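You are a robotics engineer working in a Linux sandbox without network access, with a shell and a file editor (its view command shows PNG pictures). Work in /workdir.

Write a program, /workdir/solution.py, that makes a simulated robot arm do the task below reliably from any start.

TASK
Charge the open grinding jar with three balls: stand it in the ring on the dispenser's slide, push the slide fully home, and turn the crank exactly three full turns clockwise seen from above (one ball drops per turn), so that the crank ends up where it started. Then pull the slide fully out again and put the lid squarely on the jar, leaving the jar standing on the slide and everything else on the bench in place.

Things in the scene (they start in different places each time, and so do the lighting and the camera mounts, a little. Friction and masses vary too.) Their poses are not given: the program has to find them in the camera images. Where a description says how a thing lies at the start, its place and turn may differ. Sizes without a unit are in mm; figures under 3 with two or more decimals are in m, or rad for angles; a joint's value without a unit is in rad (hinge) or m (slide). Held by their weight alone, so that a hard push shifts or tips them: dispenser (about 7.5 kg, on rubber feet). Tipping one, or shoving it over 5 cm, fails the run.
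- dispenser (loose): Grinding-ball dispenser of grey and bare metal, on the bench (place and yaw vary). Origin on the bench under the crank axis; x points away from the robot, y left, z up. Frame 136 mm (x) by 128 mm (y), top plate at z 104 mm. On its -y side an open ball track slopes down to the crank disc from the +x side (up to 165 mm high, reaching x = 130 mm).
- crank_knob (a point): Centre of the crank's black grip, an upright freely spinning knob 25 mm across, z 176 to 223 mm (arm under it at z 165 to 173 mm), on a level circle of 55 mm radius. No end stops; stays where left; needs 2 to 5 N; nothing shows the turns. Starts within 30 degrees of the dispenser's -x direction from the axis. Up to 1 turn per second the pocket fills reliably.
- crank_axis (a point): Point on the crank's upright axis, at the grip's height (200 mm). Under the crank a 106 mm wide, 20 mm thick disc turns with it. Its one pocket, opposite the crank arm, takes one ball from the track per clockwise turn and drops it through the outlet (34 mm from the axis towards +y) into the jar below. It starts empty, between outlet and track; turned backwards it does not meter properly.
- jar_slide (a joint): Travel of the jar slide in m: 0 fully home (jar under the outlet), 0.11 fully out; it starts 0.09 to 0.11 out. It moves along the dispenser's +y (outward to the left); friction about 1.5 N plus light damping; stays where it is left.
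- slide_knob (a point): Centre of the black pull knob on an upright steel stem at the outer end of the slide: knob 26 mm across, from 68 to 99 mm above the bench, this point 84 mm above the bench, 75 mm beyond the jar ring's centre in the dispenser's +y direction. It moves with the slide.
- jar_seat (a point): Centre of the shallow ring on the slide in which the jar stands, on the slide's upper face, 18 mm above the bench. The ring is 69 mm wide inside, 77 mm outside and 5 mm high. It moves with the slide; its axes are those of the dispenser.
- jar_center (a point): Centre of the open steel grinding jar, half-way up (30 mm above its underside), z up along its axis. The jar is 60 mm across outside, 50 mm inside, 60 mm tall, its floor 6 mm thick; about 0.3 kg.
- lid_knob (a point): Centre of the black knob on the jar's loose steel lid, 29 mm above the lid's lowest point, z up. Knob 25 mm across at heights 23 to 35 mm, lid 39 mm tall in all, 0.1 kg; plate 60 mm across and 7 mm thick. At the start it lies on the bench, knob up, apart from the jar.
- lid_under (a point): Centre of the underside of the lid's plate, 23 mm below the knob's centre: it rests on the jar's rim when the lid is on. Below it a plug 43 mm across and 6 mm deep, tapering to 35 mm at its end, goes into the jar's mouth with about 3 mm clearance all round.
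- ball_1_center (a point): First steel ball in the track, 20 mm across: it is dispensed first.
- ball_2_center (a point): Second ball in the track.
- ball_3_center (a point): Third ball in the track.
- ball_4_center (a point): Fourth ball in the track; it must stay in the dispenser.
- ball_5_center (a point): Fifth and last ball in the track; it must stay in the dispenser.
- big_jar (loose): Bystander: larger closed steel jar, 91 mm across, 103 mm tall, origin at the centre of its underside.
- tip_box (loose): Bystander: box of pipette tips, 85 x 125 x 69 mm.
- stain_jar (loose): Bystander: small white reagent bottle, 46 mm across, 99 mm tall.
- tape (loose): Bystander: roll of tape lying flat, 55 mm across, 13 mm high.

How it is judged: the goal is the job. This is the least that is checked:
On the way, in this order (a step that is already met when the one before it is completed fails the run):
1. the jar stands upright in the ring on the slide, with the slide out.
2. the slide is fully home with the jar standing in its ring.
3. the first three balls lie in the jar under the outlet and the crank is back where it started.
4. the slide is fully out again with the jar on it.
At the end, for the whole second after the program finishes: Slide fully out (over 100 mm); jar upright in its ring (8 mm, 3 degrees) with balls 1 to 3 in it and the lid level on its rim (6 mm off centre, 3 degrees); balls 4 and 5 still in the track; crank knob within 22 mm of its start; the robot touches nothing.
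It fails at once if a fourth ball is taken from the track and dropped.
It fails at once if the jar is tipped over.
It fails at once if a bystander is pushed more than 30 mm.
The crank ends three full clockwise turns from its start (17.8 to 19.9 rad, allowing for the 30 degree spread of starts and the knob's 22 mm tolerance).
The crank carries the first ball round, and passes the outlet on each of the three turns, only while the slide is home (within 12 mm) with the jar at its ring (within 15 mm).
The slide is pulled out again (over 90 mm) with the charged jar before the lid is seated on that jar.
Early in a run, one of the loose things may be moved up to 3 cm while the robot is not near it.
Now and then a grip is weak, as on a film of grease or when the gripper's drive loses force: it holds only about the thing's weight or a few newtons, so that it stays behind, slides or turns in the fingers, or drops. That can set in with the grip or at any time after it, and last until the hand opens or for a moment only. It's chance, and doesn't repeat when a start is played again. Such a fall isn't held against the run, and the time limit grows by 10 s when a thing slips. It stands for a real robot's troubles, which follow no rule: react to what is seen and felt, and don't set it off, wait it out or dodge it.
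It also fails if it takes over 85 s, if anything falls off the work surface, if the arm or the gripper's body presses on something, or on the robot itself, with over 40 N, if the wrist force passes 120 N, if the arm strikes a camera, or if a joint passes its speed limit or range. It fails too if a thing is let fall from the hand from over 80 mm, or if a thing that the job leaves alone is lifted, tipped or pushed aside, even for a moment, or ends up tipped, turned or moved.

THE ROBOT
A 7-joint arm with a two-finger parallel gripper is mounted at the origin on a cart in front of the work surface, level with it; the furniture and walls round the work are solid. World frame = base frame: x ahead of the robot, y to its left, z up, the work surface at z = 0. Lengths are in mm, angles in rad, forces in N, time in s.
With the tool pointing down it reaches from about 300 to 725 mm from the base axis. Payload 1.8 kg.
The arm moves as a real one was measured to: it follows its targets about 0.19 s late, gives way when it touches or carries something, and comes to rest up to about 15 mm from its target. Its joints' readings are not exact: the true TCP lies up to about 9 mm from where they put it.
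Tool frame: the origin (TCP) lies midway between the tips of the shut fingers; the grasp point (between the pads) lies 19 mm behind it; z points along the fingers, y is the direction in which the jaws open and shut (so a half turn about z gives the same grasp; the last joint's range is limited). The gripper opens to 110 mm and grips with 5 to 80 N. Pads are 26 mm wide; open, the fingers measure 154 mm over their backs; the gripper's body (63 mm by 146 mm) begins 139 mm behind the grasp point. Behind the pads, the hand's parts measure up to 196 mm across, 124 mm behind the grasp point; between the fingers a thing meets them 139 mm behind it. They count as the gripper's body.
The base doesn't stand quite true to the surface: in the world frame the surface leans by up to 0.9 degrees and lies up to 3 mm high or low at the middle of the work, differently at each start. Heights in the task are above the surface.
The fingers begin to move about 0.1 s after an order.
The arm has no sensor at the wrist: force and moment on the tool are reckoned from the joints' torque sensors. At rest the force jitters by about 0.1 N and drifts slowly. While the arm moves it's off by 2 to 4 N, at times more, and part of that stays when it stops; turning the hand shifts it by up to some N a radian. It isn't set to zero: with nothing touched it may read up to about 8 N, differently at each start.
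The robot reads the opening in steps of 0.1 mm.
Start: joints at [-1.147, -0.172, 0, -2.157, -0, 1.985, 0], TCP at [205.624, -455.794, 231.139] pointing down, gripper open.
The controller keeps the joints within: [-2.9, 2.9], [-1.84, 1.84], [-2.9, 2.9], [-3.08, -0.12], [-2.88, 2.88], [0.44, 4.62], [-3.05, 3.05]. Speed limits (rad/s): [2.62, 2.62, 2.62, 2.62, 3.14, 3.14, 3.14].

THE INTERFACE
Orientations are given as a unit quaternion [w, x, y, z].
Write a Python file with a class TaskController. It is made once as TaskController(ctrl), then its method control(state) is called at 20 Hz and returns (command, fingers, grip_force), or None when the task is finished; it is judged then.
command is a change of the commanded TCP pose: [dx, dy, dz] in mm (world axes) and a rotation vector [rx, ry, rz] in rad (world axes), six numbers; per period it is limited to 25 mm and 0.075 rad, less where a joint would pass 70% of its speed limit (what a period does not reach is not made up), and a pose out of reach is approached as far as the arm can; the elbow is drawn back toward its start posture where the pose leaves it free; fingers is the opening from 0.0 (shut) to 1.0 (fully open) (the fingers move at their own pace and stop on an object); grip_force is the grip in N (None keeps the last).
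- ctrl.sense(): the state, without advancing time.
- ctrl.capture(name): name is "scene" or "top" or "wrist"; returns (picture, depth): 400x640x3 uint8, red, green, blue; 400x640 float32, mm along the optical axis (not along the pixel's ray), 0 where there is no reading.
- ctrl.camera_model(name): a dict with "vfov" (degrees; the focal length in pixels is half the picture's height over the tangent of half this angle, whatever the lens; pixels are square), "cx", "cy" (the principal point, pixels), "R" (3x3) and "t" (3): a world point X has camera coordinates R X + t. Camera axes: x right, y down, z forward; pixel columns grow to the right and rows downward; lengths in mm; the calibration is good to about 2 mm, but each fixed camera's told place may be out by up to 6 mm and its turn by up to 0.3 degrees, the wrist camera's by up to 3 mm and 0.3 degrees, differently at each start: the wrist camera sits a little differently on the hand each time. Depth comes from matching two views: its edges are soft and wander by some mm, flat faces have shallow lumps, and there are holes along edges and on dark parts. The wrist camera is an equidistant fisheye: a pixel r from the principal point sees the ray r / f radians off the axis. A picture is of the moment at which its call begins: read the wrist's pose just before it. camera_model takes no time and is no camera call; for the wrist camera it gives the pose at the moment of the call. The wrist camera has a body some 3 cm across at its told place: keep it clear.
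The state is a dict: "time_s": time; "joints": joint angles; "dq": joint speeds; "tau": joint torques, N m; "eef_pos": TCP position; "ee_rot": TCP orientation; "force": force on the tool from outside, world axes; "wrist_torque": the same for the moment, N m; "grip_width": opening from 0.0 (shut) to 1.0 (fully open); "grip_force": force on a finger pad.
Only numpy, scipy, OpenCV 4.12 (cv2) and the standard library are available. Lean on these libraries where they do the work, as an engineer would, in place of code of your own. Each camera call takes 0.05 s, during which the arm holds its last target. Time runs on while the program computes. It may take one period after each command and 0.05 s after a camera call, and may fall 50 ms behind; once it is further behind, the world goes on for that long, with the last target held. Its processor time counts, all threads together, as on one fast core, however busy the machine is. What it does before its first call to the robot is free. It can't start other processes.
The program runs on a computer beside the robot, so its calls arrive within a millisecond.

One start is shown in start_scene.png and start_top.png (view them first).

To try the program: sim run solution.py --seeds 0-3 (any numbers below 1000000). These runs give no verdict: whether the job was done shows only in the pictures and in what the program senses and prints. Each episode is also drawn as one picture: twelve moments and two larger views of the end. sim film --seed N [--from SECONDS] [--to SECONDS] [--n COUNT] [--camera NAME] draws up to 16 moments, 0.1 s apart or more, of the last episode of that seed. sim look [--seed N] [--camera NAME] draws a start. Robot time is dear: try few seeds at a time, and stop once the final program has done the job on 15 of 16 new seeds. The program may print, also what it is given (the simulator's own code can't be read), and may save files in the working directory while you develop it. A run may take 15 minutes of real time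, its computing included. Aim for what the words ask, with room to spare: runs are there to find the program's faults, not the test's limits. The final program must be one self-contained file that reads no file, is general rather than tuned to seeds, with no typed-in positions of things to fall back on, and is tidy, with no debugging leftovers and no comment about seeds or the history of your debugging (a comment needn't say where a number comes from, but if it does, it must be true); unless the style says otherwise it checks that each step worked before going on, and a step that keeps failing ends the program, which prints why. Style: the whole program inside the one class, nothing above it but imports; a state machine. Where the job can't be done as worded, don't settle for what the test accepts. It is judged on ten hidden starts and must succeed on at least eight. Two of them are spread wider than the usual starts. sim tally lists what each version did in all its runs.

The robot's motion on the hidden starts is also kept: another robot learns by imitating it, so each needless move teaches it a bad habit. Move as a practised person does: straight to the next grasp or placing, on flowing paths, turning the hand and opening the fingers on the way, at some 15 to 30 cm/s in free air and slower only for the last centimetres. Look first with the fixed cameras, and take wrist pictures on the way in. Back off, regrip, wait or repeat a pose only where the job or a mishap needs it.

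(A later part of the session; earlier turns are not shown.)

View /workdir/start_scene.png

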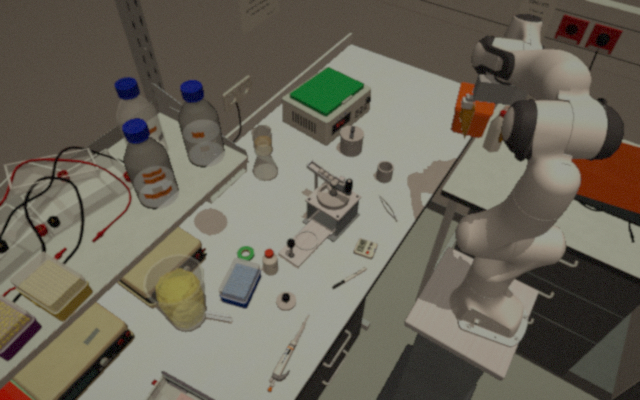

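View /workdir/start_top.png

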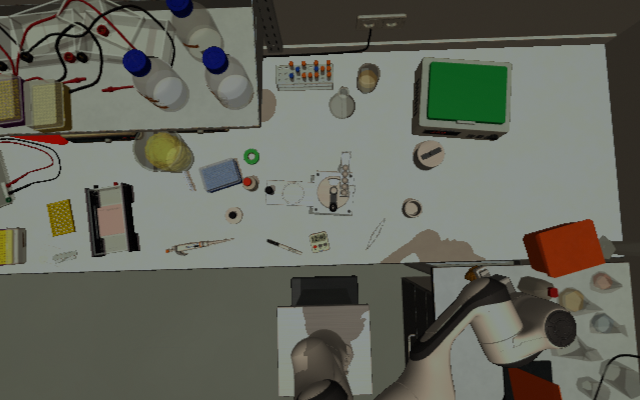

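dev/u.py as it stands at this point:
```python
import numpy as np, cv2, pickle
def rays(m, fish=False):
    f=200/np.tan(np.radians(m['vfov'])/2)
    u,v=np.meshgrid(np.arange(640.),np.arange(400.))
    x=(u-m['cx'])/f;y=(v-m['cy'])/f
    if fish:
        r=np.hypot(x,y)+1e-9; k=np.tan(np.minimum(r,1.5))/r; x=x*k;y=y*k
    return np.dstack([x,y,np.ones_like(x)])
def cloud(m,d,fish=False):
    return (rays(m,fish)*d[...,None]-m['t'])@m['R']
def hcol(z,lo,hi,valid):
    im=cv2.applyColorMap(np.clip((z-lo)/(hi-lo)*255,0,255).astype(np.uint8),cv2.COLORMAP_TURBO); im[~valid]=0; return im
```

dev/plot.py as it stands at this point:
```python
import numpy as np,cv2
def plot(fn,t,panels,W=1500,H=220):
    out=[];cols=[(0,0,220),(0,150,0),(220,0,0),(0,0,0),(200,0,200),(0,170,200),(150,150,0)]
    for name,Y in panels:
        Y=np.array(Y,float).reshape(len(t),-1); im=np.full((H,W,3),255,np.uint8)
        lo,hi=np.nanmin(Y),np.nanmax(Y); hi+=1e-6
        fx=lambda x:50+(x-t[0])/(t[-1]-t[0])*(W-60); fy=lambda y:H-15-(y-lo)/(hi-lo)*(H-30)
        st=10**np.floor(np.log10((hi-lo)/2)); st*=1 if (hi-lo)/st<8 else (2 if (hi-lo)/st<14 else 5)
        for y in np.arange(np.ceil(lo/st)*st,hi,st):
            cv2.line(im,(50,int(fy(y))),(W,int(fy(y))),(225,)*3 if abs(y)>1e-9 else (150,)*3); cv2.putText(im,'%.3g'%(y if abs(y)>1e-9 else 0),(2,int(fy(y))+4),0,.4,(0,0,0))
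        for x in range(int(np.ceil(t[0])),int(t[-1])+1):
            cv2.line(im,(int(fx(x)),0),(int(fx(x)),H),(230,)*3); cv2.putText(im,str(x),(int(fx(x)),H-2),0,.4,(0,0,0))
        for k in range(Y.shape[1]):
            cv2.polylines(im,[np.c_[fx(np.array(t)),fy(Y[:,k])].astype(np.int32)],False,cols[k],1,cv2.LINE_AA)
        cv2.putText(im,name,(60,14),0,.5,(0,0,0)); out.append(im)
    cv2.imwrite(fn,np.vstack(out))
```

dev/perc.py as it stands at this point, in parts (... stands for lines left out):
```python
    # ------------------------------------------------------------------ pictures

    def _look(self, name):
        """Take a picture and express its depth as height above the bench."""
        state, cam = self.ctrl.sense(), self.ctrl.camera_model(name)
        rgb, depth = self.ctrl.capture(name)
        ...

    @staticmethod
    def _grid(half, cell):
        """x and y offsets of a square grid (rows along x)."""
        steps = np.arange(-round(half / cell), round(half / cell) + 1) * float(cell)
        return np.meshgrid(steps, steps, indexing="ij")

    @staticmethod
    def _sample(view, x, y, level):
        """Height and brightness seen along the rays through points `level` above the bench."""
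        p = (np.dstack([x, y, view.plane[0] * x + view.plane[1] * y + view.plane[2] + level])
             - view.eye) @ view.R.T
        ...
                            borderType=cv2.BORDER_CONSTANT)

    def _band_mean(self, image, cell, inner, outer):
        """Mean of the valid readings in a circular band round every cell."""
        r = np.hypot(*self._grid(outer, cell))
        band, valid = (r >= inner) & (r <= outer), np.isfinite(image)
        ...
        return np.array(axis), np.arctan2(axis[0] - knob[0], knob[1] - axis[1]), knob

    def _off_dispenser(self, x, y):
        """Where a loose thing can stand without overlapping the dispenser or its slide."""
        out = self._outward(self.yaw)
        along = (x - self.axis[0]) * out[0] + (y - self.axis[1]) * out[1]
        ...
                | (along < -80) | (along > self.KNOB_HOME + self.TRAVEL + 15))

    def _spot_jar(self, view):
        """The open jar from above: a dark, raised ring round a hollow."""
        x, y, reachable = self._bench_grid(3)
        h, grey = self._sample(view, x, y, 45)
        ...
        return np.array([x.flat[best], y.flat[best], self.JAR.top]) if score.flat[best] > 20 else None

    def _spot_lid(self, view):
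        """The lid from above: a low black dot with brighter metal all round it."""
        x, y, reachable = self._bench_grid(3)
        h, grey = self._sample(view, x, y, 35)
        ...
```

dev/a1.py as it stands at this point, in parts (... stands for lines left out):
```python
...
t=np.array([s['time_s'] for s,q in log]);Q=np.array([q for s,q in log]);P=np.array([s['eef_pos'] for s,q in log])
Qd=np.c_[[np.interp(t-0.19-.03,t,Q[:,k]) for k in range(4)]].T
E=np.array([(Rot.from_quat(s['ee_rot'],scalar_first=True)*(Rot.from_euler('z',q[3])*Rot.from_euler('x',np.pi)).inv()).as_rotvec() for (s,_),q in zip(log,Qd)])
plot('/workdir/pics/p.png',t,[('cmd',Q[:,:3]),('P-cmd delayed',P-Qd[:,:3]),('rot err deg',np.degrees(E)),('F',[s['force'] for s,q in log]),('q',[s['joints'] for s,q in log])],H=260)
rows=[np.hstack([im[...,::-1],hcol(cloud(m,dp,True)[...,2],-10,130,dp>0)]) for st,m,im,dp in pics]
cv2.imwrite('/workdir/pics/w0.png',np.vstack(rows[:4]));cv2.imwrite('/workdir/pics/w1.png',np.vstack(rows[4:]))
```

```bash
cd /workdir; cat > solution.py <<'E'
from collections import Counter, deque
from types import SimpleNamespace

import cv2
import numpy as np
from scipy.ndimage import gaussian_filter1d
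from scipy.spatial import ConvexHull
from scipy.spatial.transform import Rotation


class TaskController:
    """Charges a grinding jar with three balls from the dispenser and puts its lid on.

    A state machine. Each state is a generator method that yields once per control period
    and returns the name of the next state:

        survey > pick > seat > push_slide > turn_crank > pull_slide > pick > seat > done

    `pick` and `seat` serve the jar first, then the lid; `search` finds one that was lost.
    The overhead camera gives the layout, the wrist camera refines each target on the way in.
    Lengths are in mm; a pose is (x, y, z, yaw) of the TCP with the hand square to the bench.
    """

    # Round things. A face is (height, inner radius, outer radius, height tolerance) of a level
    # surface; the thing's place is the centre of its first face. `edges` are the radii of that
    # face's outlines, `tips` is the fingertips' height above the thing's base when gripped.
    JAR = SimpleNamespace(name="jar", faces=[(60, 25, 30, 10)], edges=(25, 30), dark=False,
                          tall=60, width=60, opening=86, tips=22, force=40, may_slide=9)
    LID = SimpleNamespace(name="lid", faces=[(13, 0, 30, 5), (37, 0, 12.5, 6)], edges=(30,),
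                          dark=False, tall=39, width=25, opening=52, tips=18, force=30, may_slide=6)
    SLIDE_KNOB = SimpleNamespace(faces=[(96, 0, 12.5, 8)], edges=(), dark=True,
                                 tall=99, width=26, opening=54, tips=74, force=30)
    CRANK_KNOB = SimpleNamespace(faces=[(220, 0, 12, 7)], edges=(), dark=True,
                                 tall=223, width=25, opening=54, tips=188, force=35)
    DISC = SimpleNamespace(faces=[(125, 0, 53, 6)], edges=(53,), dark=False)

    # Dispenser, in its own frame
    PLATE_TOP, SLIDE_TOP, TRACK_Y = 104, 18, -34
    KNOB_HOME, KNOB_TO_RING, TRAVEL = 109, 75, 110
    CRANK_RADIUS, TURNS, CRANK_RATE = 55, 3, 3.3
    PLUG_DEPTH = 6

    # Robot and motion
    REACH, FULL_OPENING = (300, 725), 110
    LAG, LAG_SQUARED = 0.205, 0.02          # the arm as a second-order follower (s, s^2)
    SPEED, ACCELERATION, MM_PER_RAD = 270, 700, 215
    MAP_ORIGIN, MAP_SHAPE, MAP_CELL = np.array([50.0, -750.0]), (180, 300), 5
    LOW_CLUTTER = 18                        # lower things are lost in the overhead depth's noise
    MAX_TRIES = 4

    def __init__(self, ctrl):
        self.ctrl = ctrl
        self.rays = {}
        self.camera_bias = 0.0              # the wrist camera's mounting error along the jaws
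        self.relief = np.zeros(self.MAP_SHAPE, np.float32)
        self.places = {}                    # jar and lid, by name
        self.thing = self.JAR               # the one being handled
        self.held = None                    # its place in the tool frame while it is gripped
        self.axis = self.yaw = self.knob = self.crank = self.crank_start = None
        self.turned = 0.0                   # the crank's clockwise angle from its start
        self.jar_offset = np.zeros(3)       # the standing jar's centre from the ring's
        self.tries = Counter()

        state = ctrl.sense()
        self.now = self.last_look = state["time_s"]
        self.forces = deque(maxlen=8)
        hand = self._rotation(state)
        self.goal = np.r_[state["eef_pos"], hand.as_euler("zyx")[0] * -1]
        self.home = self.goal.copy()
        self.model, self.model_rate = self.goal.copy(), np.zeros(4)
        self.sent_goal, self.sent_at = self.goal.copy(), self.now
        self.sent_position, self.sent_rotation = self.goal[:3].copy(), hand
        self.error, self.trim = np.zeros(6), np.zeros(6)
        self.lean, self.up = np.zeros(3), np.array([0.0, 0.0, 1.0])
        self.opening, self.grip_force = self.FULL_OPENING, self.JAR.force
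        self._stiffen()
        self.steps = self._machine()

    def control(self, state):
        self._read(state)
        if next(self.steps, "finished") == "finished":
            return None
        return self._servo(), self.opening / self.FULL_OPENING, self.grip_force

    # ------------------------------------------------------------------ states

    def _machine(self):
        state = "survey"
        while state not in ("done", "stopped"):
            state = yield from getattr(self, "_" + state)()
        if state == "done":
            print("Done: the jar is charged and closed.")

    def _retry(self, state, why):
        """Go to `state` after a mishap, unless that mishap keeps happening."""
        self.tries[why] += 1
        if self.tries[why] >= self.MAX_TRIES:
            return self._stop(f"{why} ({self.MAX_TRIES} times)")
        print(f"{self.now:.1f} s: {why}; trying again")
        return state

    @staticmethod
    def _stop(why):
        print(f"Stopped: {why}")
        return "stopped"

    def _survey(self):
        view = self._look("top")
        if self._spot_dispenser(view):
            self.places = {"jar": self._spot_jar(view), "lid": self._spot_lid(view)}
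            if all(place is not None for place in self.places.values()):
                self._map(view)
                return "pick"
        yield
        return self._retry("survey", "the dispenser, the jar or the lid is not to be seen")

    def _pick(self):
        thing, seen = self.thing, False

        def grasp():
            return self.places[thing.name] + (0, 0, thing.tips - thing.faces[0][0])

        def watch():
            nonlocal seen
            if self._look_due(grasp(), 200):
                view = self._look("wrist")
                base = self._level(view, self.places[thing.name]) - thing.faces[0][0] if seen else None
                place = self._find(view, thing, self.places[thing.name], 20 if seen else 55,
                                   [base if seen else self._base(thing)])
                if place is not None:
                    self.places[thing.name], seen = place, True

        self.opening = thing.opening
        if self._beside(grasp()) > 10 or self.tcp[2] > grasp()[2] + thing.tall:
            hover = grasp() + (0, 0, thing.tall - thing.tips + 25)
            yield from self._transit(np.r_[hover, self._grasp_yaw(grasp())], grasp, watch)
        if not seen:
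            self.last_look = -np.inf
            watch()
        if not seen:
            return self._retry("search", f"the {thing.name} is not where it was")
        if (yield from self._descend(grasp, thing.tall - thing.tips + 6, watch)) != "arrived":
            return self._retry("search", f"the way down to the {thing.name} is blocked")
        if not (yield from self._grip(thing, self._resurvey)):
            return self._retry("search", f"the fingers missed the {thing.name}")
        self.held = np.array([0.0, 0.0, thing.tips - thing.faces[0][0]])
        return "seat"

    def _seat(self):
        thing, origin, knob_seen = self.thing, self.tcp.copy(), False
        gripped_at = self.held[2]

        def seated():
            hand = self._orientation(self.yaw + np.pi / 2)
            return self._destination() - hand.apply(self.held + (0, 0, thing.faces[0][0])) \
                - self.up * thing.faces[0][0]

        def measure():
            nonlocal knob_seen
            view = self._look("wrist")
            self._measure_held(view)
            if self._beside(seated()) < 200:
                knob_seen |= self._measure_slide(view, 15 if knob_seen else 45)

        def watch():
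            if abs(self.width - thing.width) > 4:
                return "dropped"
            self.places[thing.name] = self.tcp + self.hand.apply(self.held)
            near_origin = self._beside(origin) < 40
            if self.tcp[2] > origin[2] + 8 and self._look_due(origin if near_origin else seated(), 200):
                measure()
                if near_origin and self.held[2] - gripped_at > thing.may_slide:
                    return "sliding"

        hover = np.r_[seated() + (0, 0, 38), self.yaw + np.pi / 2]
        outcome = yield from self._transit(hover, seated, watch)
        if outcome is None:
            outcome = yield from self._descend(seated, 12, watch, press=True)
        for _ in range(2):
            if outcome != "touched":
                break
            measure()
            if knob_seen and self.tcp[2] - seated()[2] < 3 and self._beside(seated()) < 5:
                outcome = "seated"
            else:
                print(f"{self.now:.1f} s: the {thing.name} caught on an edge; setting it down again")
                yield from self._follow([self.goal, self.goal + (0, 0, 7, 0)])
                outcome = yield from self._descend(seated, 10, watch, press=True)

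        if outcome == "sliding":
            slid = self.held[2] - gripped_at
            yield from self._descend(lambda: origin + (0, 0, slid), 0, press=True)
            self.places[thing.name] = origin + (0, 0, thing.faces[0][0] - thing.tips)
        yield from self._release(thing)
        if outcome == "sliding":
            return self._retry("pick", f"the {thing.name} slid in the fingers")
        if outcome == "dropped":
            return self._retry("search", f"the {thing.name} slipped out of the fingers")
        self.places[thing.name] = self._destination()
        return "push_slide" if thing is self.JAR else "withdraw"

    def _search(self):
        """Find the jar or the lid after a mishap: from just above, or else from overhead."""
        thing, last = self.thing, self.places[self.thing.name]
        self.opening = thing.opening
        above = self._floor(np.array([[*last[:2], 0, self.goal[3]]]))[0] + 25
        yield from self._transit(np.r_[last[:2], above, self.goal[3]])
        yield from self._wait(0.25)
        view = self._look("wrist")
        bases = [0, self.SLIDE_TOP, self.SLIDE_TOP + 8, self.PLATE_TOP, self.DISC.faces[0][0]]
        if thing is self.LID:
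            bases += [self.SLIDE_TOP + self.JAR.tall - self.PLUG_DEPTH, self.SLIDE_TOP + self.JAR.tall]
        place = self._find(view, thing, last, 110, bases)
        if place is None:
            yield from self._transit(self.home)
            yield from self._wait(0.3)
            place = (self._spot_jar if thing is self.JAR else self._spot_lid)(self._look("top"))
            if place is None:
                return self._stop(f"the {thing.name} is not standing upright anywhere in view")
        self.places[thing.name] = place
        self._measure_slide(view, 20)
        if not self._in_place(view, place):
            return "pick"
        return "push_slide" if thing is self.JAR else "done"

    def _push_slide(self):
        if self._beside(self._destination()) < 15 and self.tcp[2] < self.SLIDE_KNOB.tips:
            # The open fingers go straight from beside the jar to the knob.
            end = np.r_[self._knob_grasp(), self.goal[3]]
            yield from self._follow([self.goal, end])
            view = self._look("wrist")
            place = self._find(view, self.JAR, self.places["jar"], 25, [self.SLIDE_TOP])
            if place is not None and not self._in_place(view, place):
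                return self._retry("search", "the jar does not stand in the ring")
            yield from self._descend(self._knob_grasp, 0)
        elif not (yield from self._reach_slide_knob()):
            return self._retry("push_slide", "the slide's knob can't be reached")
        if not (yield from self._move_slide(0)):
            return self._retry("push_slide", "the slide did not go home")
        return "turn_crank"

    def _turn_crank(self):
        knob, seen = self.CRANK_KNOB, False

        def grasp():
            return self.crank + (0, 0, knob.tips - knob.faces[0][0])

        def watch():
            nonlocal seen
            if self.tcp[2] > knob.tips - 30 and self._look_due(grasp(), 150):
                view = self._look("wrist")
                seen |= self._measure_crank(view, 15 if seen else 50)
                if self.turned == 0 and self._measure_dispenser(view) and self._slide_travel() > 5:
                    return "slide out"

        if self.crank is None:
            self.crank = self._on_crank_circle(self.yaw + np.pi)
        self.opening = knob.opening
        hover = np.r_[grasp() + (0, 0, knob.tall - knob.tips + 22), self.yaw + np.pi / 2]
        outcome = yield from self._transit(hover, grasp, watch)
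        if outcome is None and not seen:
            yield from self._wait(0.3)
            outcome = watch() or (None if seen else "unseen")
        if outcome is None:
            outcome = yield from self._descend(grasp, knob.tall - knob.tips + 6, watch)
        if outcome == "slide out":
            return self._retry("push_slide", "the slide did not go home")
        if outcome != "arrived":
            return self._retry("turn_crank", "the crank's knob can't be reached")
        if self.crank_start is None:
            self.crank_start = self._bearing(self.crank)
        if not (yield from self._grip(knob)):
            return self._retry("turn_crank", "the fingers missed the crank's knob")

        kept_hold = yield from self._wind()
        if kept_hold:
            self._measure_crank(self._look("wrist"), 20)
        yield from self._release(knob)
        if (2 * np.pi * self.TURNS - self.turned) * self.CRANK_RADIUS > 9:
            return self._retry("turn_crank", "the crank's knob slipped or stuck")
        return "pull_slide"

    def _pull_slide(self):
        if not (yield from self._reach_slide_knob()):
            return self._retry("pull_slide", "the slide's knob can't be reached")
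        if not (yield from self._move_slide(self.TRAVEL)):
            return self._retry("pull_slide", "the slide did not come fully out")
        view = self._look("wrist")
        ring = self._ring() + self.up * self.JAR.tall
        place = self._find(view, self.JAR, ring, 12, [self.SLIDE_TOP])
        if place is not None:
            self.jar_offset = np.r_[np.clip((place - ring)[:2], -4.5, 4.5), 0]
        self.thing = self.LID
        return "pick"

    def _withdraw(self):
        yield from self._follow([self.goal, self.goal + (0, 0, 65, 0)])
        yield from self._wait(0.2)
        view = self._look("wrist")
        self._measure_slide(view, 15)
        base = self.SLIDE_TOP + self.JAR.tall - self.PLUG_DEPTH
        place = self._find(view, self.LID, self.places["lid"], 25, [base])
        if place is None or not self._in_place(view, place):
            return self._retry("search", "the lid does not sit squarely on the jar")
        if self._slide_travel() < self.TRAVEL - 8:
            return self._stop("the slide is no longer fully out")
        return "done"

    # ------------------------------------------------------------------ parts of states

    def _grip(self, thing, meanwhile=None):
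        """Close on a thing, the hand free to centre itself; True if it is held."""
        self._stiffen(along=np.zeros(3))
        self.opening, self.grip_force, start = 0, thing.force, self.now
        yield
        if meanwhile:
            meanwhile()
        while self.now - start < 1.5:
            before = self.width
            yield
            if self.now - start > 0.3 and abs(self.width - before) < 0.25 and (
                    self.squeeze > 0.5 * thing.force or self.now - start > 0.8):
                break
        self._rest_here()
        held = abs(self.width - thing.width) < 4
        if not held:
            yield from self._release(thing)
        return held

    def _release(self, thing):
        self._rest_here()
        self.opening, self.held, start = thing.opening, None, self.now
        while self.width < thing.width + 12 and self.now - start < 1:
            yield

    def _reach_slide_knob(self):
        def watch():
            if self._look_due(self._knob_grasp(), 150):
                self._measure_slide(self._look("wrist"), 25)

        knob = self.SLIDE_KNOB
        self.opening = knob.opening
        entry = knob.tall - knob.tips + 6
        if self._beside(self._knob_grasp()) > 8 or self.tcp[2] > knob.tall + 20:
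            hover = np.r_[self._knob_grasp() + (0, 0, entry + 16), self.yaw + np.pi / 2]
            yield from self._transit(hover, self._knob_grasp, watch)
        return (yield from self._descend(self._knob_grasp, entry, watch)) == "arrived"

    def _move_slide(self, travel):
        """Grip the knob and run the slide against the stop at `travel`; True if it got there."""
        knob = self.SLIDE_KNOB
        if not (yield from self._grip(knob, self._resurvey if travel else None)):
            return False
        direction = self._outward(self.yaw) * (1 if travel else -1)
        distance = abs(travel - self._slide_travel())
        start, knob_start, rest_force = self.goal.copy(), self.knob.copy(), self._steady_force()
        self._stiffen(along=direction, integrate=False)
        advance = speed = 0.0
        at_stop = False
        while advance < distance + 22 and abs(self.width - knob.width) < 3 and not at_stop:
            speed = min(speed + 450 * self.dt, np.clip(4 * (distance - advance), 35, 130))
            advance += speed * self.dt
            self.goal[:3] = start[:3] + direction * advance
            yield
            near_end = (self.tcp - start[:3]) @ direction > distance - 12
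            at_stop = (rest_force - self.force) @ direction > (7 if near_end else 18)
        self._rest_here()
        self.opening = knob.opening
        yield
        self.knob = knob_start + direction * ((self.tcp - start[:3]) @ direction)
        axis = self.axis
        self._measure_slide(self._look("wrist"), 35)
        self.axis = axis
        self.places["jar"] = self._ring() + self.up * self.JAR.tall
        yield from self._release(knob)
        return abs(travel - self._slide_travel()) < (8 if at_stop else 5)

    def _wind(self):
        """Lead the gripped knob round to the end of its turns; False if it slips or sticks."""
        radius, total = self.CRANK_RADIUS, 2 * np.pi * self.TURNS
        self._measure_crank(self._look("wrist"), 15)
        centre = self.goal[:3] - self._on_crank_circle(self.crank_start - self.turned) + self.axis
        centre[2] = self.goal[2]
        angle, rate, finish = self.turned, 0.0, np.inf
        while self.now < finish and self.turned < total - 0.04:
            last_rate, rate = rate, min(rate + 6 * self.dt, self.CRANK_RATE,
                                        np.sqrt(2 * 5 * max(total - angle, 0)))
            angle = min(angle + rate * self.dt, total)
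            if angle == total:
                finish = min(finish, self.now + 0.6)
            radial = np.array([np.cos(self.crank_start - angle), np.sin(self.crank_start - angle), 0])
            forward = np.array([radial[1], -radial[0], 0])
            # The goal leads the knob by the arm's lag, so that the hand itself keeps to the circle.
            self.goal[:3] = centre + radius * (
                radial * (1 - self.LAG_SQUARED * rate ** 2)
                + forward * (self.LAG * rate + self.LAG_SQUARED * (rate - last_rate) / self.dt))
            self._stiffen(along=forward)
            self.trim[:2] = forward[:2] * np.clip(self.trim[:3] @ forward, -5, 12)
            yield
            arm = (self.tcp - centre)[:2]
            centre[:2] += arm * (1 - radius / np.linalg.norm(arm)) * 2 * self.dt
            self.turned += self._wrap(self.crank_start - self.turned - np.arctan2(arm[1], arm[0]))
            self.crank = self._on_crank_circle(self.crank_start - self.turned)
            if abs(self.width - self.CRANK_KNOB.width) > 3 or (angle - self.turned) * radius > 35:
                return False
        self._rest_here()
        return True

    # ------------------------------------------------------------------ geometry

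    @staticmethod
    def _rotation(state):
        return Rotation.from_quat(np.roll(state["ee_rot"], -1))

    @staticmethod
    def _wrap(angle):
        return (angle + np.pi) % (2 * np.pi) - np.pi

    @staticmethod
    def _outward(yaw):
        return np.array([-np.sin(yaw), np.cos(yaw), 0.0])

    def _orientation(self, yaw):
        return Rotation.from_rotvec(self.lean) * Rotation.from_euler("xz", [np.pi, yaw])

    def _beside(self, point):
        return np.linalg.norm(self.tcp[:2] - point[:2])

    def _bearing(self, point):
        return np.arctan2(point[1] - self.axis[1], point[0] - self.axis[0])

    def _on_crank_circle(self, bearing):
        rise = self.CRANK_KNOB.faces[0][0] - self.DISC.faces[0][0]
        return self.axis + (self.CRANK_RADIUS * np.cos(bearing), self.CRANK_RADIUS * np.sin(bearing), rise)

    def _slide_travel(self):
        return (self.knob - self.axis) @ self._outward(self.yaw) - self.KNOB_HOME

    def _knob_grasp(self):
        return self.knob + (0, 0, self.SLIDE_KNOB.tips - self.SLIDE_KNOB.faces[0][0])

    def _ring(self):
        along = self._outward(self.yaw)
        along -= self.up * (along @ self.up)
        return self.knob - along * self.KNOB_TO_RING - self.up * (self.SLIDE_KNOB.faces[0][0] - self.SLIDE_TOP)

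    def _destination(self):
        """The place the jar or the lid has once it is seated."""
        rim = self._ring() + self.up * self.JAR.tall
        if self.thing is self.JAR:
            return rim
        return rim + self.jar_offset + self.up * (self.LID.faces[0][0] - self.PLUG_DEPTH)

    def _base(self, thing):
        """Rough height above the bench of what the thing stands on."""
        base = self.places[thing.name][2] - thing.faces[0][0] - self.bench_z
        return base if base > 12 else 0.0

    def _in_place(self, view, place):
        miss = place - self._destination()
        return np.linalg.norm(miss[:2]) < 6 and abs(miss[2]) < 3

    # ------------------------------------------------------------------ servo

    def _read(self, state):
        self.dt = np.clip(state["time_s"] - self.now, 0.05, 0.1)
        self.now = state["time_s"]
        self.tcp, self.hand = np.array(state["eef_pos"]), self._rotation(state)
        self.force = np.array(state["force"])
        self.forces.append(self.force)
        self.width, self.squeeze = state["grip_width"] * self.FULL_OPENING, state["grip_force"]

    def _steady_force(self):
        return np.median(self.forces, axis=0)

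    def _stiffen(self, along=None, integrate=True):
        """Correct position errors in all directions, or only vertically and `along` one."""
        vertical = np.diag([0.0, 0.0, 1.0])
        self.firm = np.eye(3) if along is None else vertical + np.outer(along, along)
        self.integrating = self.firm if integrate else vertical

    def _rest_here(self):
        self.goal[:3] = self.sent_goal[:3] = self.model[:3] = self.tcp
        self.model_rate[:3] = self.error[:3] = 0
        self._stiffen(along=np.zeros(3))

    def _servo(self):
        """The command: the goal plus a PID term on how far the arm is off its expected lag."""
        elapsed = max(self.now - self.sent_at, 0.05)
        for _ in range(round(elapsed / 0.01)):
            self.model_rate += 0.01 * (self.sent_goal - self.model - self.LAG * self.model_rate) / self.LAG_SQUARED
            self.model += 0.01 * self.model_rate
        dt = min(elapsed, 0.1)
        self.lean += (np.cross([0, 0, 1], self.up) - self.lean) * 3 * dt
        error = np.r_[self.model[:3] - self.tcp,
                      (self._orientation(self.model[3]) * self.hand.inv()).as_rotvec()]
        self.trim += dt * np.r_[4 * self.integrating @ error[:3], 2.5 * error[3:]]
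        self.trim = np.clip(self.trim, *np.outer([-1, 1], [22] * 3 + [0.04] * 3))
        push = self.firm @ np.clip(1.4 * error[:3] + 0.13 * (error - self.error)[:3] / elapsed, -25, 25)
        move = self.goal[:3] + self.trim[:3] + push - self.sent_position
        rotation = Rotation.from_rotvec(self.trim[3:] + 0.6 * error[3:]) * self._orientation(self.goal[3])
        turn = (rotation * self.sent_rotation.inv()).as_rotvec()
        move *= min(1, 24 / (np.linalg.norm(move) + 1e-9))
        turn *= min(1, 0.074 / (np.linalg.norm(turn) + 1e-9))
        self.sent_position += move
        self.sent_rotation = Rotation.from_rotvec(turn) * self.sent_rotation
        self.error, self.sent_goal, self.sent_at = error, self.goal.copy(), self.now
        return np.r_[move, turn]

    # ------------------------------------------------------------------ motion

    def _wait(self, seconds):
        end = self.now + seconds
        while self.now < end:
            yield

    def _follow(self, poses, aim=None, watch=None):
        """Move along poses with the corners rounded, shifting the path as the point `aim()` is
        refined. With an aim it ends still sinking. Returns what `watch()` reports, if anything."""
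        self._stiffen()
        weights = np.array([1, 1, 1, self.MM_PER_RAD])
        poses = np.array(poses) * weights
        run = np.r_[0, np.cumsum(np.linalg.norm(np.diff(poses, axis=0), axis=1) + 1e-6)]
        even = np.linspace(0, run[-1], max(int(run[-1] / 2), 4))
        path = np.column_stack([np.interp(even, run, column) for column in poses.T])
        path = gaussian_filter1d(np.pad(path, ((30, 30), (0, 0)), "reflect", reflect_type="odd"),
                                 7, axis=0)[30:-30]
        steps = np.diff(path, axis=0)
        lengths = np.linalg.norm(steps, axis=1) + 1e-6
        bend = np.linalg.norm(np.diff(steps / lengths[:, None], axis=0), axis=1) / lengths[1:]
        limit = np.r_[15, np.minimum(np.sqrt(1100 / (bend + 1e-6)), self.SPEED), 110 if aim else 15] ** 2
        gain = 2 * self.ACCELERATION * np.r_[0, np.cumsum(lengths)]
        speed = np.sqrt(np.minimum(np.minimum.accumulate(limit - gain) + gain,
                                   np.minimum.accumulate((limit + gain)[::-1])[::-1] - gain))
        times = np.r_[0, np.cumsum(2 * lengths / (speed[1:] + speed[:-1]))]

        planned, shift, clock = aim() if aim else None, np.zeros(4), 0.0
        while clock < times[-1]:
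            before = self.now
            report = watch() if watch else None
            if report:
                self.goal = self.model + 0.1 * self.model_rate
                return report
            dt = min(0.05 + self.now - before, 0.1)
            clock += dt
            if aim:
                shift[:3] += np.clip((aim() - planned - shift[:3]) * 6, -70, 70) * dt
            self.goal = np.array([np.interp(clock, times, column) for column in path.T]) / weights + shift
            yield

    def _descend(self, aim, entry, watch=None, press=False):
        """Sink onto the point `aim()`, going below `entry` above it only when lined up.
        Returns "arrived", "touched" or what `watch()` reports. With `press` it feels for the touch."""
        self._stiffen()
        rest_force, start = self._steady_force(), self.now
        while self.now - start < 4:
            before = self.now
            report = watch() if watch and self.tcp[2] - aim()[2] > entry + 8 else None
            if report:
                return report
            dt, target = min(0.05 + self.now - before, 0.1), aim()
            height = self.tcp[2] - target[2]
            if height > entry + 4:
                rest_force = self._steady_force()
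            if self.force[2] - rest_force[2] > (5 if press and height < 10 else 10):
                self._rest_here()
                return "touched"
            if not press and self._beside(target) < 2.5 and abs(height) < 2.5:
                return "arrived"
            self.goal[:2] += np.clip((target - self.goal[:3])[:2] * 10, -80, 80) * dt
            off = np.linalg.norm((self.goal[:3] + self.tcp - self.model[:3] - target)[:2])
            lined_up = off < (2 if press else 5) + 2 * max(self.now - start - 1, 0)
            above = self.goal[2] - target[2]
            lowest = (-14 if press else 0) if lined_up else min(entry, above)
            speed = np.clip(5 * (above - 4), 28, 110) if press else np.clip(9 * above, 40, 130)
            self.goal[2] = target[2] + max(above - speed * dt, lowest)
            if press and height < 8:
                self.integrating = np.diag([1.0, 1.0, 0.0])
                if self.model[2] - target[2] < -9:
                    self._rest_here()
                    return "touched"
            yield
        return "arrived" if not press and self._beside(aim()) < 5 else "touched"

    def _transit(self, end, aim=None, watch=None):
        """Go to a pose above the bench on the shortest low arc that clears everything."""
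        start, chord = self.goal.copy(), (end - self.goal)[:2]
        length = np.linalg.norm(chord)
        share = np.linspace(0, 1, max(int(length / 8), 3))[:, None]
        side = np.array([-chord[1], chord[0]]) / max(length, 1)
        maps, best = self._obstacle_maps(), (np.inf, None)
        bulges = np.arange(-0.45, 0.46, 0.075) * length if self.held is not None else [0.0]
        for bulge in bulges:
            for skew in (0.7, 1.0, 1.4) if self.held is not None else (1.0,):
                poses = start + (end - start) * share
                poses[:, :2] += side * bulge * np.sin(np.pi * share ** skew)
                run = np.r_[0, np.cumsum(np.linalg.norm(np.diff(poses[:, :2], axis=0), axis=1) + 1e-3)]
                poses[:, 3] = start[3] + (end - start)[3] * np.clip(run / (0.9 * run[-1]), 0, 1)
                floor = self._floor(poses, maps, np.minimum(run, run[-1] - run) < 45)
                floor[[0, -1]] = np.maximum(floor[[0, -1]], [start[2], end[2]])
                # The lowest concave profile over the floor: its upper convex hull.
                corners = ConvexHull(np.r_[np.c_[run, floor], [[0, -1e3], [run[-1], -1e3]]], qhull_options="QJ").vertices
                corners = np.union1d(corners[corners < len(run)], [0, len(run) - 1])
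                poses[:, 2] = np.interp(run, run[corners], floor[corners])
                poses = np.vstack([start, poses, end])
                cramped = np.maximum(self.REACH[0] + 30 - np.hypot(*poses[:, :2].T), 0).max() \
                    + np.maximum(np.hypot(*poses[:, :2].T) - self.REACH[1] + 20, 0).max()
                cost = (np.linalg.norm(np.diff(poses[:, :3], axis=0), axis=1).sum()
                        + poses[:, 2].max() + 12 * cramped)
                if cost < best[0]:
                    best = cost, poses
        poses = best[1]
        if aim:
            poses = np.vstack([poses, end - (0, 0, 8, 0)])
            poses[-2, 2] += 12
            poses[-3, 2] = max(poses[-3, 2], poses[-2, 2])
        return (yield from self._follow(poses, aim, watch))

    # ------------------------------------------------------------------ obstacles

    def _cells(self, xy):
        cells = np.round((np.asarray(xy)[..., :2] - self.MAP_ORIGIN) / self.MAP_CELL).astype(int)
        return tuple(np.moveaxis(np.clip(cells, 0, np.subtract(self.MAP_SHAPE, 1)), -1, 0))

    def _cell_offsets(self, point):
        x, y = np.indices(self.MAP_SHAPE) * self.MAP_CELL
        return x + self.MAP_ORIGIN[0] - point[0], y + self.MAP_ORIGIN[1] - point[1]

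    def _map(self, view):
        """Update the heights of the surroundings, leaving out the robot, the jar, the lid and
        the slide's knob, whose places are kept separately."""
        valid = np.isfinite(view.height)
        height = cv2.medianBlur(np.nan_to_num(view.height), 3)[valid]
        points = view.eye + (view.rays[valid] * view.depth[valid][:, None]) @ view.R
        share = np.clip(points[:, :2] @ self.tcp[:2] / (self.tcp[:2] @ self.tcp[:2]), -1, 1)
        robot = (np.linalg.norm(points[:, :2] - share[:, None] * self.tcp[:2], axis=1) < 200) & (height > 240)
        robot |= (np.linalg.norm(points[:, :2] - self.tcp[:2], axis=1) < 125) & (height > self.tcp[2] - 10)
        fresh = np.full(self.MAP_SHAPE, -np.inf, np.float32)
        np.maximum.at(fresh, self._cells(points[~robot]), height[~robot])
        self.relief = np.where(np.isfinite(fresh), fresh, self.relief)
        for place, radius in ((self.places["jar"], 44), (self.places["lid"], 36), (self.knob, 28)):
            self.relief[np.hypot(*self._cell_offsets(place)) < radius] = 0

    def _obstacles(self, without=None):
        """The height map with the known parts drawn in."""
        relief = np.maximum(self.relief, self.LOW_CLUTTER)
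        x, y = self._cell_offsets(self.axis)
        u, v = x * np.cos(self.yaw) + y * np.sin(self.yaw), y * np.cos(self.yaw) - x * np.sin(self.yaw)
        parts = [((np.abs(u) < 68) & (np.abs(v) < 64), self.DISC.faces[0][0]),
                 ((np.abs(u) < 42) & (v > 0) & (v < self.KNOB_HOME + self._slide_travel() + 14), 26),
                 (np.hypot(x, y) < 16, 180),
                 (np.hypot(*self._cell_offsets(self.knob)) < 14, self.SLIDE_KNOB.tall)]
        if self.crank is None:
            parts.append(((np.hypot(x, y) < 68) & (u < -35) & (np.abs(v) < 41), self.CRANK_KNOB.tall))
        else:
            parts.append((np.hypot(*self._cell_offsets(self.crank)) < 14, self.CRANK_KNOB.tall))
        for thing in (self.JAR, self.LID):
            if thing is not without:
                parts.append((np.hypot(*self._cell_offsets(self.places[thing.name])) < 31,
                              self._base(thing) + thing.tall))
        for area, height in parts:
            relief[area] = np.maximum(relief[area], height)
        return relief

    def _obstacle_maps(self):
        """The obstacles widened by a small margin, for the ends of a path, and by a large one."""
        relief = self._obstacles(self.thing if self.held is not None else None)
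        return [cv2.dilate(relief, cv2.getStructuringElement(cv2.MORPH_ELLIPSE, (size, size))) for size in (5, 13)]

    def _hand_points(self, poses, opening):
        """Points of the hand's underside, and of what it holds: x, y and height above the TCP."""
        def slab(x_range, half_y, height):
            return [(x, y, height) for x in np.linspace(*x_range, 4) for y in np.linspace(-half_y, half_y, 9)]

        points = (slab((-13, 13), opening / 2 + 22, 0) + slab((-14, 14), opening / 2 + 43, 45)
                  + slab((-32, 32), 75, 150) + slab((45, 100), 45, 195))
        if self.held is not None:
            bottom = -self.held[2] - self.thing.faces[0][0]
            points += [(r * np.cos(a), r * np.sin(a), bottom) for r in (12, 30) for a in np.arange(12) * np.pi / 6]
        x, y, height = np.array(points).T
        cos, sin = np.cos(poses[:, 3:]), np.sin(poses[:, 3:])
        return np.dstack([poses[:, :1] + x * cos - y * sin, poses[:, 1:2] + x * sin + y * cos]), height

    def _floor(self, poses, maps=None, near_end=True):
        """The lowest safe TCP height at each pose."""
        tight, wide = maps or self._obstacle_maps()
        xy, height = self._hand_points(poses, self.opening or self.thing.width)
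        cells = self._cells(xy)
        return np.where(near_end, (tight[cells] - height).max(axis=1), (wide[cells] - height).max(axis=1)) \
            + self.bench_z + 20

    def _grasp_yaw(self, grasp):
        """The hand's yaw for a grasp: room round the fingers first, then the least turning."""
        final = self.yaw + np.pi / 2
        yaws = final + np.radians(np.arange(-180, 91, 7.5))
        yaws = yaws[np.abs(yaws - np.arctan2(grasp[1], grasp[0])) < 2.65]
        xy, height = self._hand_points(np.c_[np.tile(grasp, (len(yaws), 1)), yaws], self.thing.opening)
        relief, cost = self._obstacles(self.thing), np.zeros(len(yaws))
        for level in np.unique(height):
            free = relief < max(grasp[2] - self.bench_z + level - 8, self.LOW_CLUTTER + 6)
            gap = cv2.distanceTransform(free.astype(np.uint8), cv2.DIST_L2, 5) * self.MAP_CELL
            cost += np.maximum(40 - gap[self._cells(xy[:, height == level])].min(axis=1), 0) ** 2
        for yaw, point in ((self.goal[3], self.goal), (final, self._ring())):
            distance = np.linalg.norm(grasp[:2] - point[:2]) + 50
            cost += np.hypot(distance, self.MM_PER_RAD * (yaws - yaw))
        return yaws[cost.argmin()]

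    # ------------------------------------------------------------------ pictures

    def _look(self, name):
        """Take a picture and express its depth as height above the bench."""
        state, cam = self.ctrl.sense(), self.ctrl.camera_model(name)
        rgb, depth = self.ctrl.capture(name)
        self._read(self.ctrl.sense())
        self.last_look = self.now
        R, hand = np.asarray(cam["R"]), self._rotation(state).as_matrix()
        focal = 0.5 * depth.shape[0] / np.tan(np.radians(cam["vfov"]) / 2)
        centre, fisheye = np.array([cam["cx"], cam["cy"]]), name == "wrist"
        if name not in self.rays:
            pixel = (np.dstack(np.meshgrid(*map(np.arange, depth.shape[::-1]))) - centre) / focal
            if fisheye:
                angle = np.linalg.norm(pixel, axis=2, keepdims=True) + 1e-9
                pixel *= np.tan(angle) / angle
            self.rays[name] = np.dstack([pixel, np.ones(depth.shape)]).astype(np.float32)
        rays = self.rays[name]
        eye = -R.T @ cam["t"] - fisheye * self.camera_bias * hand[:, 1]
        depth = np.where(depth > 0, depth, np.float32(np.nan))

        points = (eye + (rays[::5, ::5] * depth[::5, ::5, None]) @ R).reshape(-1, 3)
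        flat = (np.abs(points[:, 2]) < 35) & (np.hypot(*points[:, :2].T) > self.REACH[0])
        flat &= np.hypot(*(points[:, :2] - eye[:2]).T) < (330 if fisheye else 550)
        design, z = np.c_[points[flat, :2], np.ones(flat.sum())], points[flat, 2]
        plane = np.array([0.0, 0.0, np.percentile(z, 35) if len(z) else 0.0])
        for band in (9, 6, 4, 2.5, 2.5) if fisheye else (20, 12, 9):
            near = np.abs(z - design @ plane) < band
            if near.sum() > 100:
                plane = np.linalg.lstsq(design[near], z[near], rcond=None)[0]
        up = np.array([-plane[0], -plane[1], 1.0])
        height = depth * (rays @ (R @ up).astype(np.float32)) + np.float32(eye @ up - plane[2])
        if fisheye:
            self.up, self.bench_z = up, plane @ (*self.tcp[:2], 1)
        return SimpleNamespace(
            R=R, eye=eye, focal=focal, centre=centre, fisheye=fisheye, rays=rays, depth=depth,
            height=height, plane=plane if fisheye else np.zeros(3), hand=hand,
            tcp=np.array(state["eef_pos"]), grey=cv2.cvtColor(rgb, cv2.COLOR_RGB2HSV)[..., 2].astype(np.float32))

    def _look_due(self, target, within):
        return self._beside(target) < within and self.now - self.last_look > 0.28

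    @staticmethod
    def _level(view, point):
        return point[2] - view.plane @ (*point[:2], 1)

    @staticmethod
    def _grid(half, cell):
        """x and y offsets of a square grid (rows along x)."""
        steps = np.arange(-round(half / cell), round(half / cell) + 1) * float(cell)
        return np.meshgrid(steps, steps, indexing="ij")

    @staticmethod
    def _sample(view, x, y, level):
        """Height and brightness seen along the rays through points `level` above the bench."""
        p = (np.dstack([x, y, view.plane[0] * x + view.plane[1] * y + view.plane[2] + level])
             - view.eye) @ view.R.T
        r = np.hypot(p[..., 0], p[..., 1]) + 1e-9
        scale = view.focal * (np.arctan2(r, p[..., 2]) / r if view.fisheye else 1 / p[..., 2])
        uv = (view.centre + p[..., :2] * scale[..., None]).astype(np.float32)
        return (cv2.remap(view.height, uv, None, cv2.INTER_NEAREST, borderValue=np.nan),
                cv2.remap(view.grey, uv, None, cv2.INTER_LINEAR, borderMode=cv2.BORDER_REPLICATE))

    @staticmethod
    def _correlate(image, kernel):
        return cv2.filter2D(image.astype(np.float32), -1, kernel.astype(np.float32),
                            borderType=cv2.BORDER_CONSTANT)

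    def _band_mean(self, image, cell, inner, outer):
        """Mean of the valid readings in a circular band round every cell."""
        r = np.hypot(*self._grid(outer, cell))
        band, valid = (r >= inner) & (r <= outer), np.isfinite(image)
        count = self._correlate(valid, band)
        mean = self._correlate(np.where(valid, image, 0), band) / np.maximum(count, 1)
        return np.where(count > 0.15 * band.sum(), mean, np.nan)

    # ------------------------------------------------------------------ wrist camera

    def _find(self, view, thing, guess, reach, bases=(0,)):
        """A thing's place within `reach` of a guess, standing at one of the heights `bases`,
        or None. Depth finds its faces; the colour picture then sharpens the result."""
        cell = 1.0 if reach < 30 else 1.5
        dx, dy = self._grid(reach + thing.faces[0][2] + 8, cell)
        x, y, best = guess[0] + dx, guess[1] + dy, (0.3, None, None)
        for base in bases:
            scores = []
            for top, inner, outer, tolerance in thing.faces:
                h, grey = self._sample(view, x, y, base + top)
                on, below = np.abs(h - base - top) < tolerance, h < base + top - tolerance
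                if thing.dark:
                    on &= grey < 0.45 * np.percentile(view.grey[::8, ::8], 75)
                r = np.hypot(*self._grid(outer + 7, cell))
                face = (r <= outer) & (r >= max(inner, outer - 13))
                around = (r > outer + 1) & (r <= outer + 7) | (r < inner - 1) & (r >= inner - 7)
                scores.append(np.minimum(self._correlate(on, face / face.sum()) * 2, 1) ** 0.5 * (
                    self._correlate(on / 2 - below, face / face.sum())
                    + self._correlate(below / 2 - on, around / around.sum())))
            score = np.where(np.hypot(dx, dy) <= reach, np.nan_to_num(np.mean(scores, axis=0)), 0)
            if score.max() > best[0]:
                best = score.max(), score.argmax(), base
        self._dbg = best
        _, index, base = best
        if index is None:
            return None

        top, inner, outer, tolerance = thing.faces[0]
        xy, level = np.array([x.flat[index], y.flat[index]]), base + top
        dx, dy = self._grid(outer, 1)
        h = self._sample(view, xy[0] + dx, xy[1] + dy, level)[0]
        h = h[(np.hypot(dx, dy) <= outer) & (np.hypot(dx, dy) >= inner) & (np.abs(h - level) < tolerance + 2)]
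        measured = np.percentile(h, 70 if inner else 50)
        if thing.dark:
            measured = level
        xy += (view.eye[:2] - xy) * (measured - level) / (view.eye[2] - level)
        self._dbg += (xy.copy(),)
        if thing.edges:
            xy = self._trace_edges(view, xy, measured, thing.edges)
        elif thing is self.SLIDE_KNOB:
            xy = self._trace_silhouette(view, xy)
        return np.r_[xy, view.plane @ (*xy, 1) + measured]

    def _trace_edges(self, view, xy, level, radii):
        """The centre near xy from which most brightness edges lie on circles of these radii."""
        cell, slack = 0.5, 4
        dx, dy = self._grid(max(radii) + 2 + slack, cell)
        h, grey = self._sample(view, xy[0] + dx, xy[1] + dy, level)
        grey = cv2.GaussianBlur(np.log(grey + 10), (0, 0), 1.2)
        gx, gy = np.gradient(grey)
        weight = ~(h > level + 8) / (gx ** 2 + gy ** 2 + 0.012 ** 2) ** 0.75
        kx, ky = self._grid(max(radii) + 2, cell)
        r = np.hypot(kx, ky) + 1e-6
        circles = sum(np.exp(-0.5 * ((r - radius) / 0.6) ** 2) for radius in radii) / r ** 2
        score = sum(cv2.matchTemplate((image * weight).astype(np.float32),
                                      (kernel * circles).astype(np.float32), cv2.TM_CCORR)
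                    for image, kernel in ((gx * gx - gy * gy, kx * kx - ky * ky), (gx * gy, 4 * kx * ky)))
        shift = np.array(np.unravel_index(score.argmax(), score.shape)) * cell - slack
        return xy + shift if np.abs(shift).max() < slack else xy

    def _trace_silhouette(self, view, xy):
        """The centre of the slide knob's black outline, if that is whole and near xy."""
        dx, dy = self._grid(26, 0.5)
        grey = self._sample(view, xy[0] + dx, xy[1] + dy, 85)[1]
        r = np.hypot(dx, dy)
        black, surround = np.median(grey[r < 8]), np.percentile(grey[r > 20], 20)
        mask = cv2.morphologyEx((grey < black + 0.4 * (surround - black)).astype(np.uint8), cv2.MORPH_OPEN,
                                cv2.getStructuringElement(cv2.MORPH_ELLIPSE, (21, 21))) > 0
        if not 430 < mask.sum() / 4 < 720:
            return xy
        shift = np.array([dx[mask].mean(), dy[mask].mean()])
        return xy + shift if np.linalg.norm(shift) < 5 else xy

    def _measure_held(self, view):
        expected = view.tcp + view.hand @ self.held
        base = self._level(view, expected) - self.thing.faces[0][0]
        place = self._find(view, self.thing, expected, 14, [base, base - 8, base - 16, base - 24])
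        if place is not None:
            self.held = view.hand.T @ (place - view.tcp)
            if self.thing is self.JAR:      # the jaws centre it, so any offset is the camera's
                self.camera_bias += 0.5 * self.held[1]
                self.held[1] *= 0.5

    def _measure_slide(self, view, reach):
        place = self._find(view, self.SLIDE_KNOB, self.knob, reach)
        if place is not None:
            if self.crank is None:          # until the disc is seen, the axis goes with the knob
                self.axis = self.axis + place - self.knob
            self.knob = place
        return place is not None

    def _measure_dispenser(self, view):
        axis = self._find(view, self.DISC, self.axis, 15)
        knob = self._find(view, self.SLIDE_KNOB, self.knob, 20)
        if axis is None or knob is None:
            return False
        self.axis, self.knob = axis, knob
        self.yaw = np.arctan2(axis[0] - knob[0], knob[1] - axis[1])
        return True

    def _measure_crank(self, view, reach):
        place = self._find(view, self.CRANK_KNOB, self.crank, reach)
        if place is None:
            return False
        self.crank = place
        if self.crank_start is not None:
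            self.turned += self._wrap(self.crank_start - self.turned - self._bearing(place))
        return True

    # ------------------------------------------------------------------ overhead camera

    def _resurvey(self):
        """Another look from overhead while the fingers close, in case something was moved."""
        if self.thing is self.JAR:
            view = self._look("top")
            if self.crank is None and self._beside(self.knob) > 60:
                self._spot_dispenser(view)
            lid = self._spot_lid(view, self.places["lid"])
            if lid is not None:
                self.places["lid"] = lid
            self._map(view)

    def _bench_grid(self, cell, near=None):
        """A grid over the reachable bench, or round one point, and which of its cells count."""
        if near is not None:
            dx, dy = self._grid(90, cell)
            return near[0] + dx, near[1] + dy, np.hypot(dx, dy) < 55
        x, y = np.mgrid[self.REACH[0] - 60:self.REACH[1] + 90:cell, -self.REACH[1]:self.REACH[1]:cell]
        return x, y, np.abs(np.hypot(x, y) - np.mean(self.REACH)) < np.ptp(self.REACH) / 2 + 20

    def _spot_dispenser(self, view):
        """Find the crank's axis, the yaw and the slide's knob from above; True if found."""
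        def tall(x, y):
            h = self._sample(view, x, y, self.PLATE_TOP + 6)[0]
            return np.where(np.isnan(h) | (h > 240), np.nan, (h > 70) * 1.0)

        x, y, counts = self._bench_grid(6)
        body = tall(x, y)
        score = self._band_mean(body, 6, 40, 64) - self._band_mean(body, 6, 92, 112)
        best = np.argmax(np.nan_to_num(score) * counts)
        dx, dy = self._grid(175, 2.5)
        x, y = x.flat[best] + dx, y.flat[best] + dy
        body = np.nan_to_num(2 * tall(x, y) - 1).astype(np.float32)
        tx, ty = self._grid(150, 2.5)
        fits = []
        for yaw in np.radians(np.arange(-60, 61, 4)):
            u, v = tx * np.cos(yaw) + ty * np.sin(yaw), ty * np.cos(yaw) - tx * np.sin(yaw)
            outside = np.minimum(np.maximum(np.abs(u) - 68, np.abs(v) - 64),
                                 np.maximum(np.abs(u - 65) - 65, np.abs(v - self.TRACK_Y) - 15))
            model = (np.clip(-outside / 2, -1, 1) * (np.abs(outside) < 15)).astype(np.float32)
            match = cv2.matchTemplate(body, model, cv2.TM_CCORR) / np.abs(model).sum()
            i, j = np.add(np.unravel_index(match.argmax(), match.shape), len(tx) // 2)
            fits.append((match.max(), yaw, x[i, j], y[i, j]))
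        quality, yaw, *axis = max(fits)
        self._dbg = quality
        if quality < 0.45:
            return False

        guess = axis + self._outward(yaw)[:2] * (self.KNOB_HOME + 0.9 * self.TRAVEL)
        dx, dy = self._grid(55, 1.5)
        h, grey = self._sample(view, guess[0] + dx, guess[1] + dy, 88)
        core = self._band_mean(grey, 1.5, 0, 12)
        best = np.argmin(np.where(np.hypot(dx, dy) < 32, core, np.inf))
        if core.flat[best] > 0.45 * np.percentile(grey, 75) or (h > 150).mean() > 0.05:
            return False
        self.axis = np.r_[axis, self.DISC.faces[0][0]]
        self.knob = np.r_[guess + (dx.flat[best], dy.flat[best]), self.SLIDE_KNOB.faces[0][0]]
        self.yaw = np.arctan2(axis[0] - self.knob[0], self.knob[1] - axis[1])
        return True

    def _off_dispenser(self, x, y):
        """Where a loose thing can stand without overlapping the dispenser or its slide."""
        out = self._outward(self.yaw)
        along = (x - self.axis[0]) * out[0] + (y - self.axis[1]) * out[1]
        across = (x - self.axis[0]) * out[1] - (y - self.axis[1]) * out[0]
        return ((np.abs(across) > np.where(along < 85, 85, 55))
                | (along < -80) | (along > self.KNOB_HOME + self.TRAVEL + 15))

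    def _spot_jar(self, view):
        """The open jar from above: a dark, raised ring round a hollow."""
        x, y, counts = self._bench_grid(3)
        h, grey = self._sample(view, x, y, 45)
        rim = self._band_mean(np.clip(h, -10, 40), 3, 20, 31)
        score = rim - self._band_mean(np.clip(h, -10, 15), 3, 42, 52)
        score += 0.7 * np.minimum(rim - self._band_mean(h, 3, 0, 11), 15)
        score += 20 * (1 - self._band_mean(grey, 3, 18, 30) / self._band_mean(grey, 3, 38, 50))
        low = self._band_mean(np.where(np.isnan(h), np.nan, h > 65), 3, 0, 34) < 0.04
        score = np.nan_to_num(score) * (low & counts & self._off_dispenser(x, y))
        best = score.argmax()
        return np.array([x.flat[best], y.flat[best], self.JAR.faces[0][0]]) if score.flat[best] > 33 else None

    def _spot_lid(self, view, near=None):
        """The lid from above: a low black dot with brighter metal all round it."""
        x, y, counts = self._bench_grid(3, near)
        h, grey = self._sample(view, x, y, 35)
        dx, dy = self._grid(27, 3)
        band = np.abs(np.hypot(dx, dy) - 21) <= 3
        sectors = [band & (np.floor(np.arctan2(dy, dx) / (np.pi / 4)) % 8 == k) for k in range(8)]
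        around = np.min([self._correlate(grey, sector / sector.sum()) for sector in sectors], axis=0)
        score = 1 - self._band_mean(grey, 3, 0, 10) / (around + 1)
        rise = self._band_mean(h, 3, 0, 24)
        score = np.nan_to_num(score) * ((rise > 3) & (rise < 35) & counts & self._off_dispenser(x, y))
        best = score.argmax()
        return np.array([x.flat[best], y.flat[best], self.LID.faces[0][0]]) if score.flat[best] > 0.5 else None
E
sed -i 's/        self.relief = np.zeros(self.MAP_SHAPE, np.float32)/&\n        self.bench_z = 0.0                  # the bench under the hand, as the wrist camera sees it/' solution.py
cat > dev/wrap.py <<'E'

import pickle, time, traceback, os
_Base = TaskController
class TaskController(_Base):
    FAULT = None
    def __init__(s, ctrl):
        s.L=[]; s.pics=[]; s.ev=[]; s.nm='?'; s.finds=[]
        class C:
            sense=staticmethod(ctrl.sense); camera_model=staticmethod(ctrl.camera_model)
            @staticmethod
            def capture(n):
                st=ctrl.sense(); m=ctrl.camera_model(n); r=ctrl.capture(n)
                s.pics.append(dict(n=n,st=st,m=m,rgb=r[0],d=r[1],state=s.nm,bias=s.camera_bias)); return r
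        s.key=int(abs(ctrl.camera_model('top')['t'][0])*1000)
        super().__init__(C)
        for n in ('survey','pick','seat','search','push_slide','turn_crank','pull_slide','withdraw','grip','release','descend','transit','wind','move_slide'):
            def mk(n,f):
                def g(*a,**k):
                    t=s.now; old=s.nm; s.nm=n if n not in('descend','transit','grip','release') else old.split('/')[0]+'/'+n
                    nm=s.nm; r=yield from f(*a,**k); s.nm=old
                    s.ev.append((t,s.now,nm,r,s.tcp.round(1),round(s.width,1))); return r
                return g
            setattr(s,'_'+n,mk(n,getattr(s,'_'+n)))
    def _find(s,view,thing,guess,reach,bases=(0,)):
        r=super()._find(view,thing,guess,reach,bases)
        nm=[k for k in ('JAR','LID','SLIDE_KNOB','CRANK_KNOB','DISC') if getattr(s,k) is thing][0]
        s.finds.append(dict(t=s.now,pic=len(s.pics)-1,nm=nm,guess=np.array(guess),reach=reach,bases=bases,r=r,dbg=getattr(s,'_dbg',None),tcp=view.tcp,hand=view.hand,plane=view.plane,state=s.nm)); return r
    def control(s, st):
        t0=time.process_time()
        try: r=super().control(st)
        except Exception: traceback.print_exc(); print(traceback.format_exc()); r=None
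        if r is not None and s.FAULT: r=s.FAULT(r)
        s.L.append(dict(t=s.now,tcp=s.tcp,goal=s.goal.copy(),model=s.model.copy(),err=s.error.copy(),trim=s.trim.copy(),F=s.force,w=s.width,sq=s.squeeze,nm=s.nm,cpu=time.process_time()-t0,turned=s.turned,q=st['joints'],cmd=s.sent_position.copy()))
        if r is None or s.now>84:
            fn='/workdir/data/r%d.pkl'%s.key
            pickle.dump(dict(L=s.L,pics=s.pics,ev=s.ev,finds=s.finds,relief=s.relief,yaw=s.yaw,axis=s.axis),open(fn,'wb')); print('FILE',fn); return None
        return r
E
cat > dev/go.sh <<'E'
cd /workdir; cat solution.py dev/wrap.py $2 > dev/try.py
sim run dev/try.py --seeds $1 > data/out.txt; grep -v FILE data/out.txt
awk '/^seed [0-9]+: /{s=$2; sub(":","",s)} /FILE/{print "mv",$2,"data/run"s".pkl"}' data/out.txt | sh
E
cat > dev/show.py <<'E'
from u import *; from plot import plot; import sys
np.set_printoptions(suppress=True,precision=1,linewidth=200)
d=pickle.load(open(f'/workdir/data/run{sys.argv[1]}.pkl','rb'));L=d['L']
if len(sys.argv)>3: L=[l for l in L if float(sys.argv[2])<=l['t']<=float(sys.argv[3])]
t=[l['t'] for l in L];g=lambda k:np.array([l[k] for l in L])
rows=[(e[1],'%.2f-%.2f %s -> %s %s w%s'%e) for e in d['ev']]
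for f in d['finds']:
    r=f['r']
    rows.append((f['t'],'      %.2f #%d %s '%(f['t'],f['pic'],f['nm'])+('None' if r is None else '%s lvl %.1f sc %.2f rgb%s tool%s'%(r,r[2]-f['plane']@(*r[:2],1),f['dbg'][0],r[:2]-f['dbg'][3],f['hand'].T@(r-f['tcp'])))))
for a,b in sorted(rows,key=lambda r:r[0]):
    if t[0]<=a<=t[-1]:print(b)
print('cpu max',[(round(l['t'],1),round(l['cpu'],2)) for l in L if l['cpu']>.09])
P=g('tcp');V=np.linalg.norm(np.gradient(P,np.array(t)+np.arange(len(t))*1e-4,axis=0),axis=1)
plot('/workdir/pics/p.png',t,[('tcp',P),('speed',np.minimum(V,400)),('err',g('err')[:,:3]),('rot err',np.degrees(g('err')[:,3:])),('trim',g('trim')[:,:3]),('F',g('F')),('w,sq',np.c_[g('w'),g('sq')])],W=1800,H=200)
E
bash dev/go.sh 0; python3 dev/show.py 0
```

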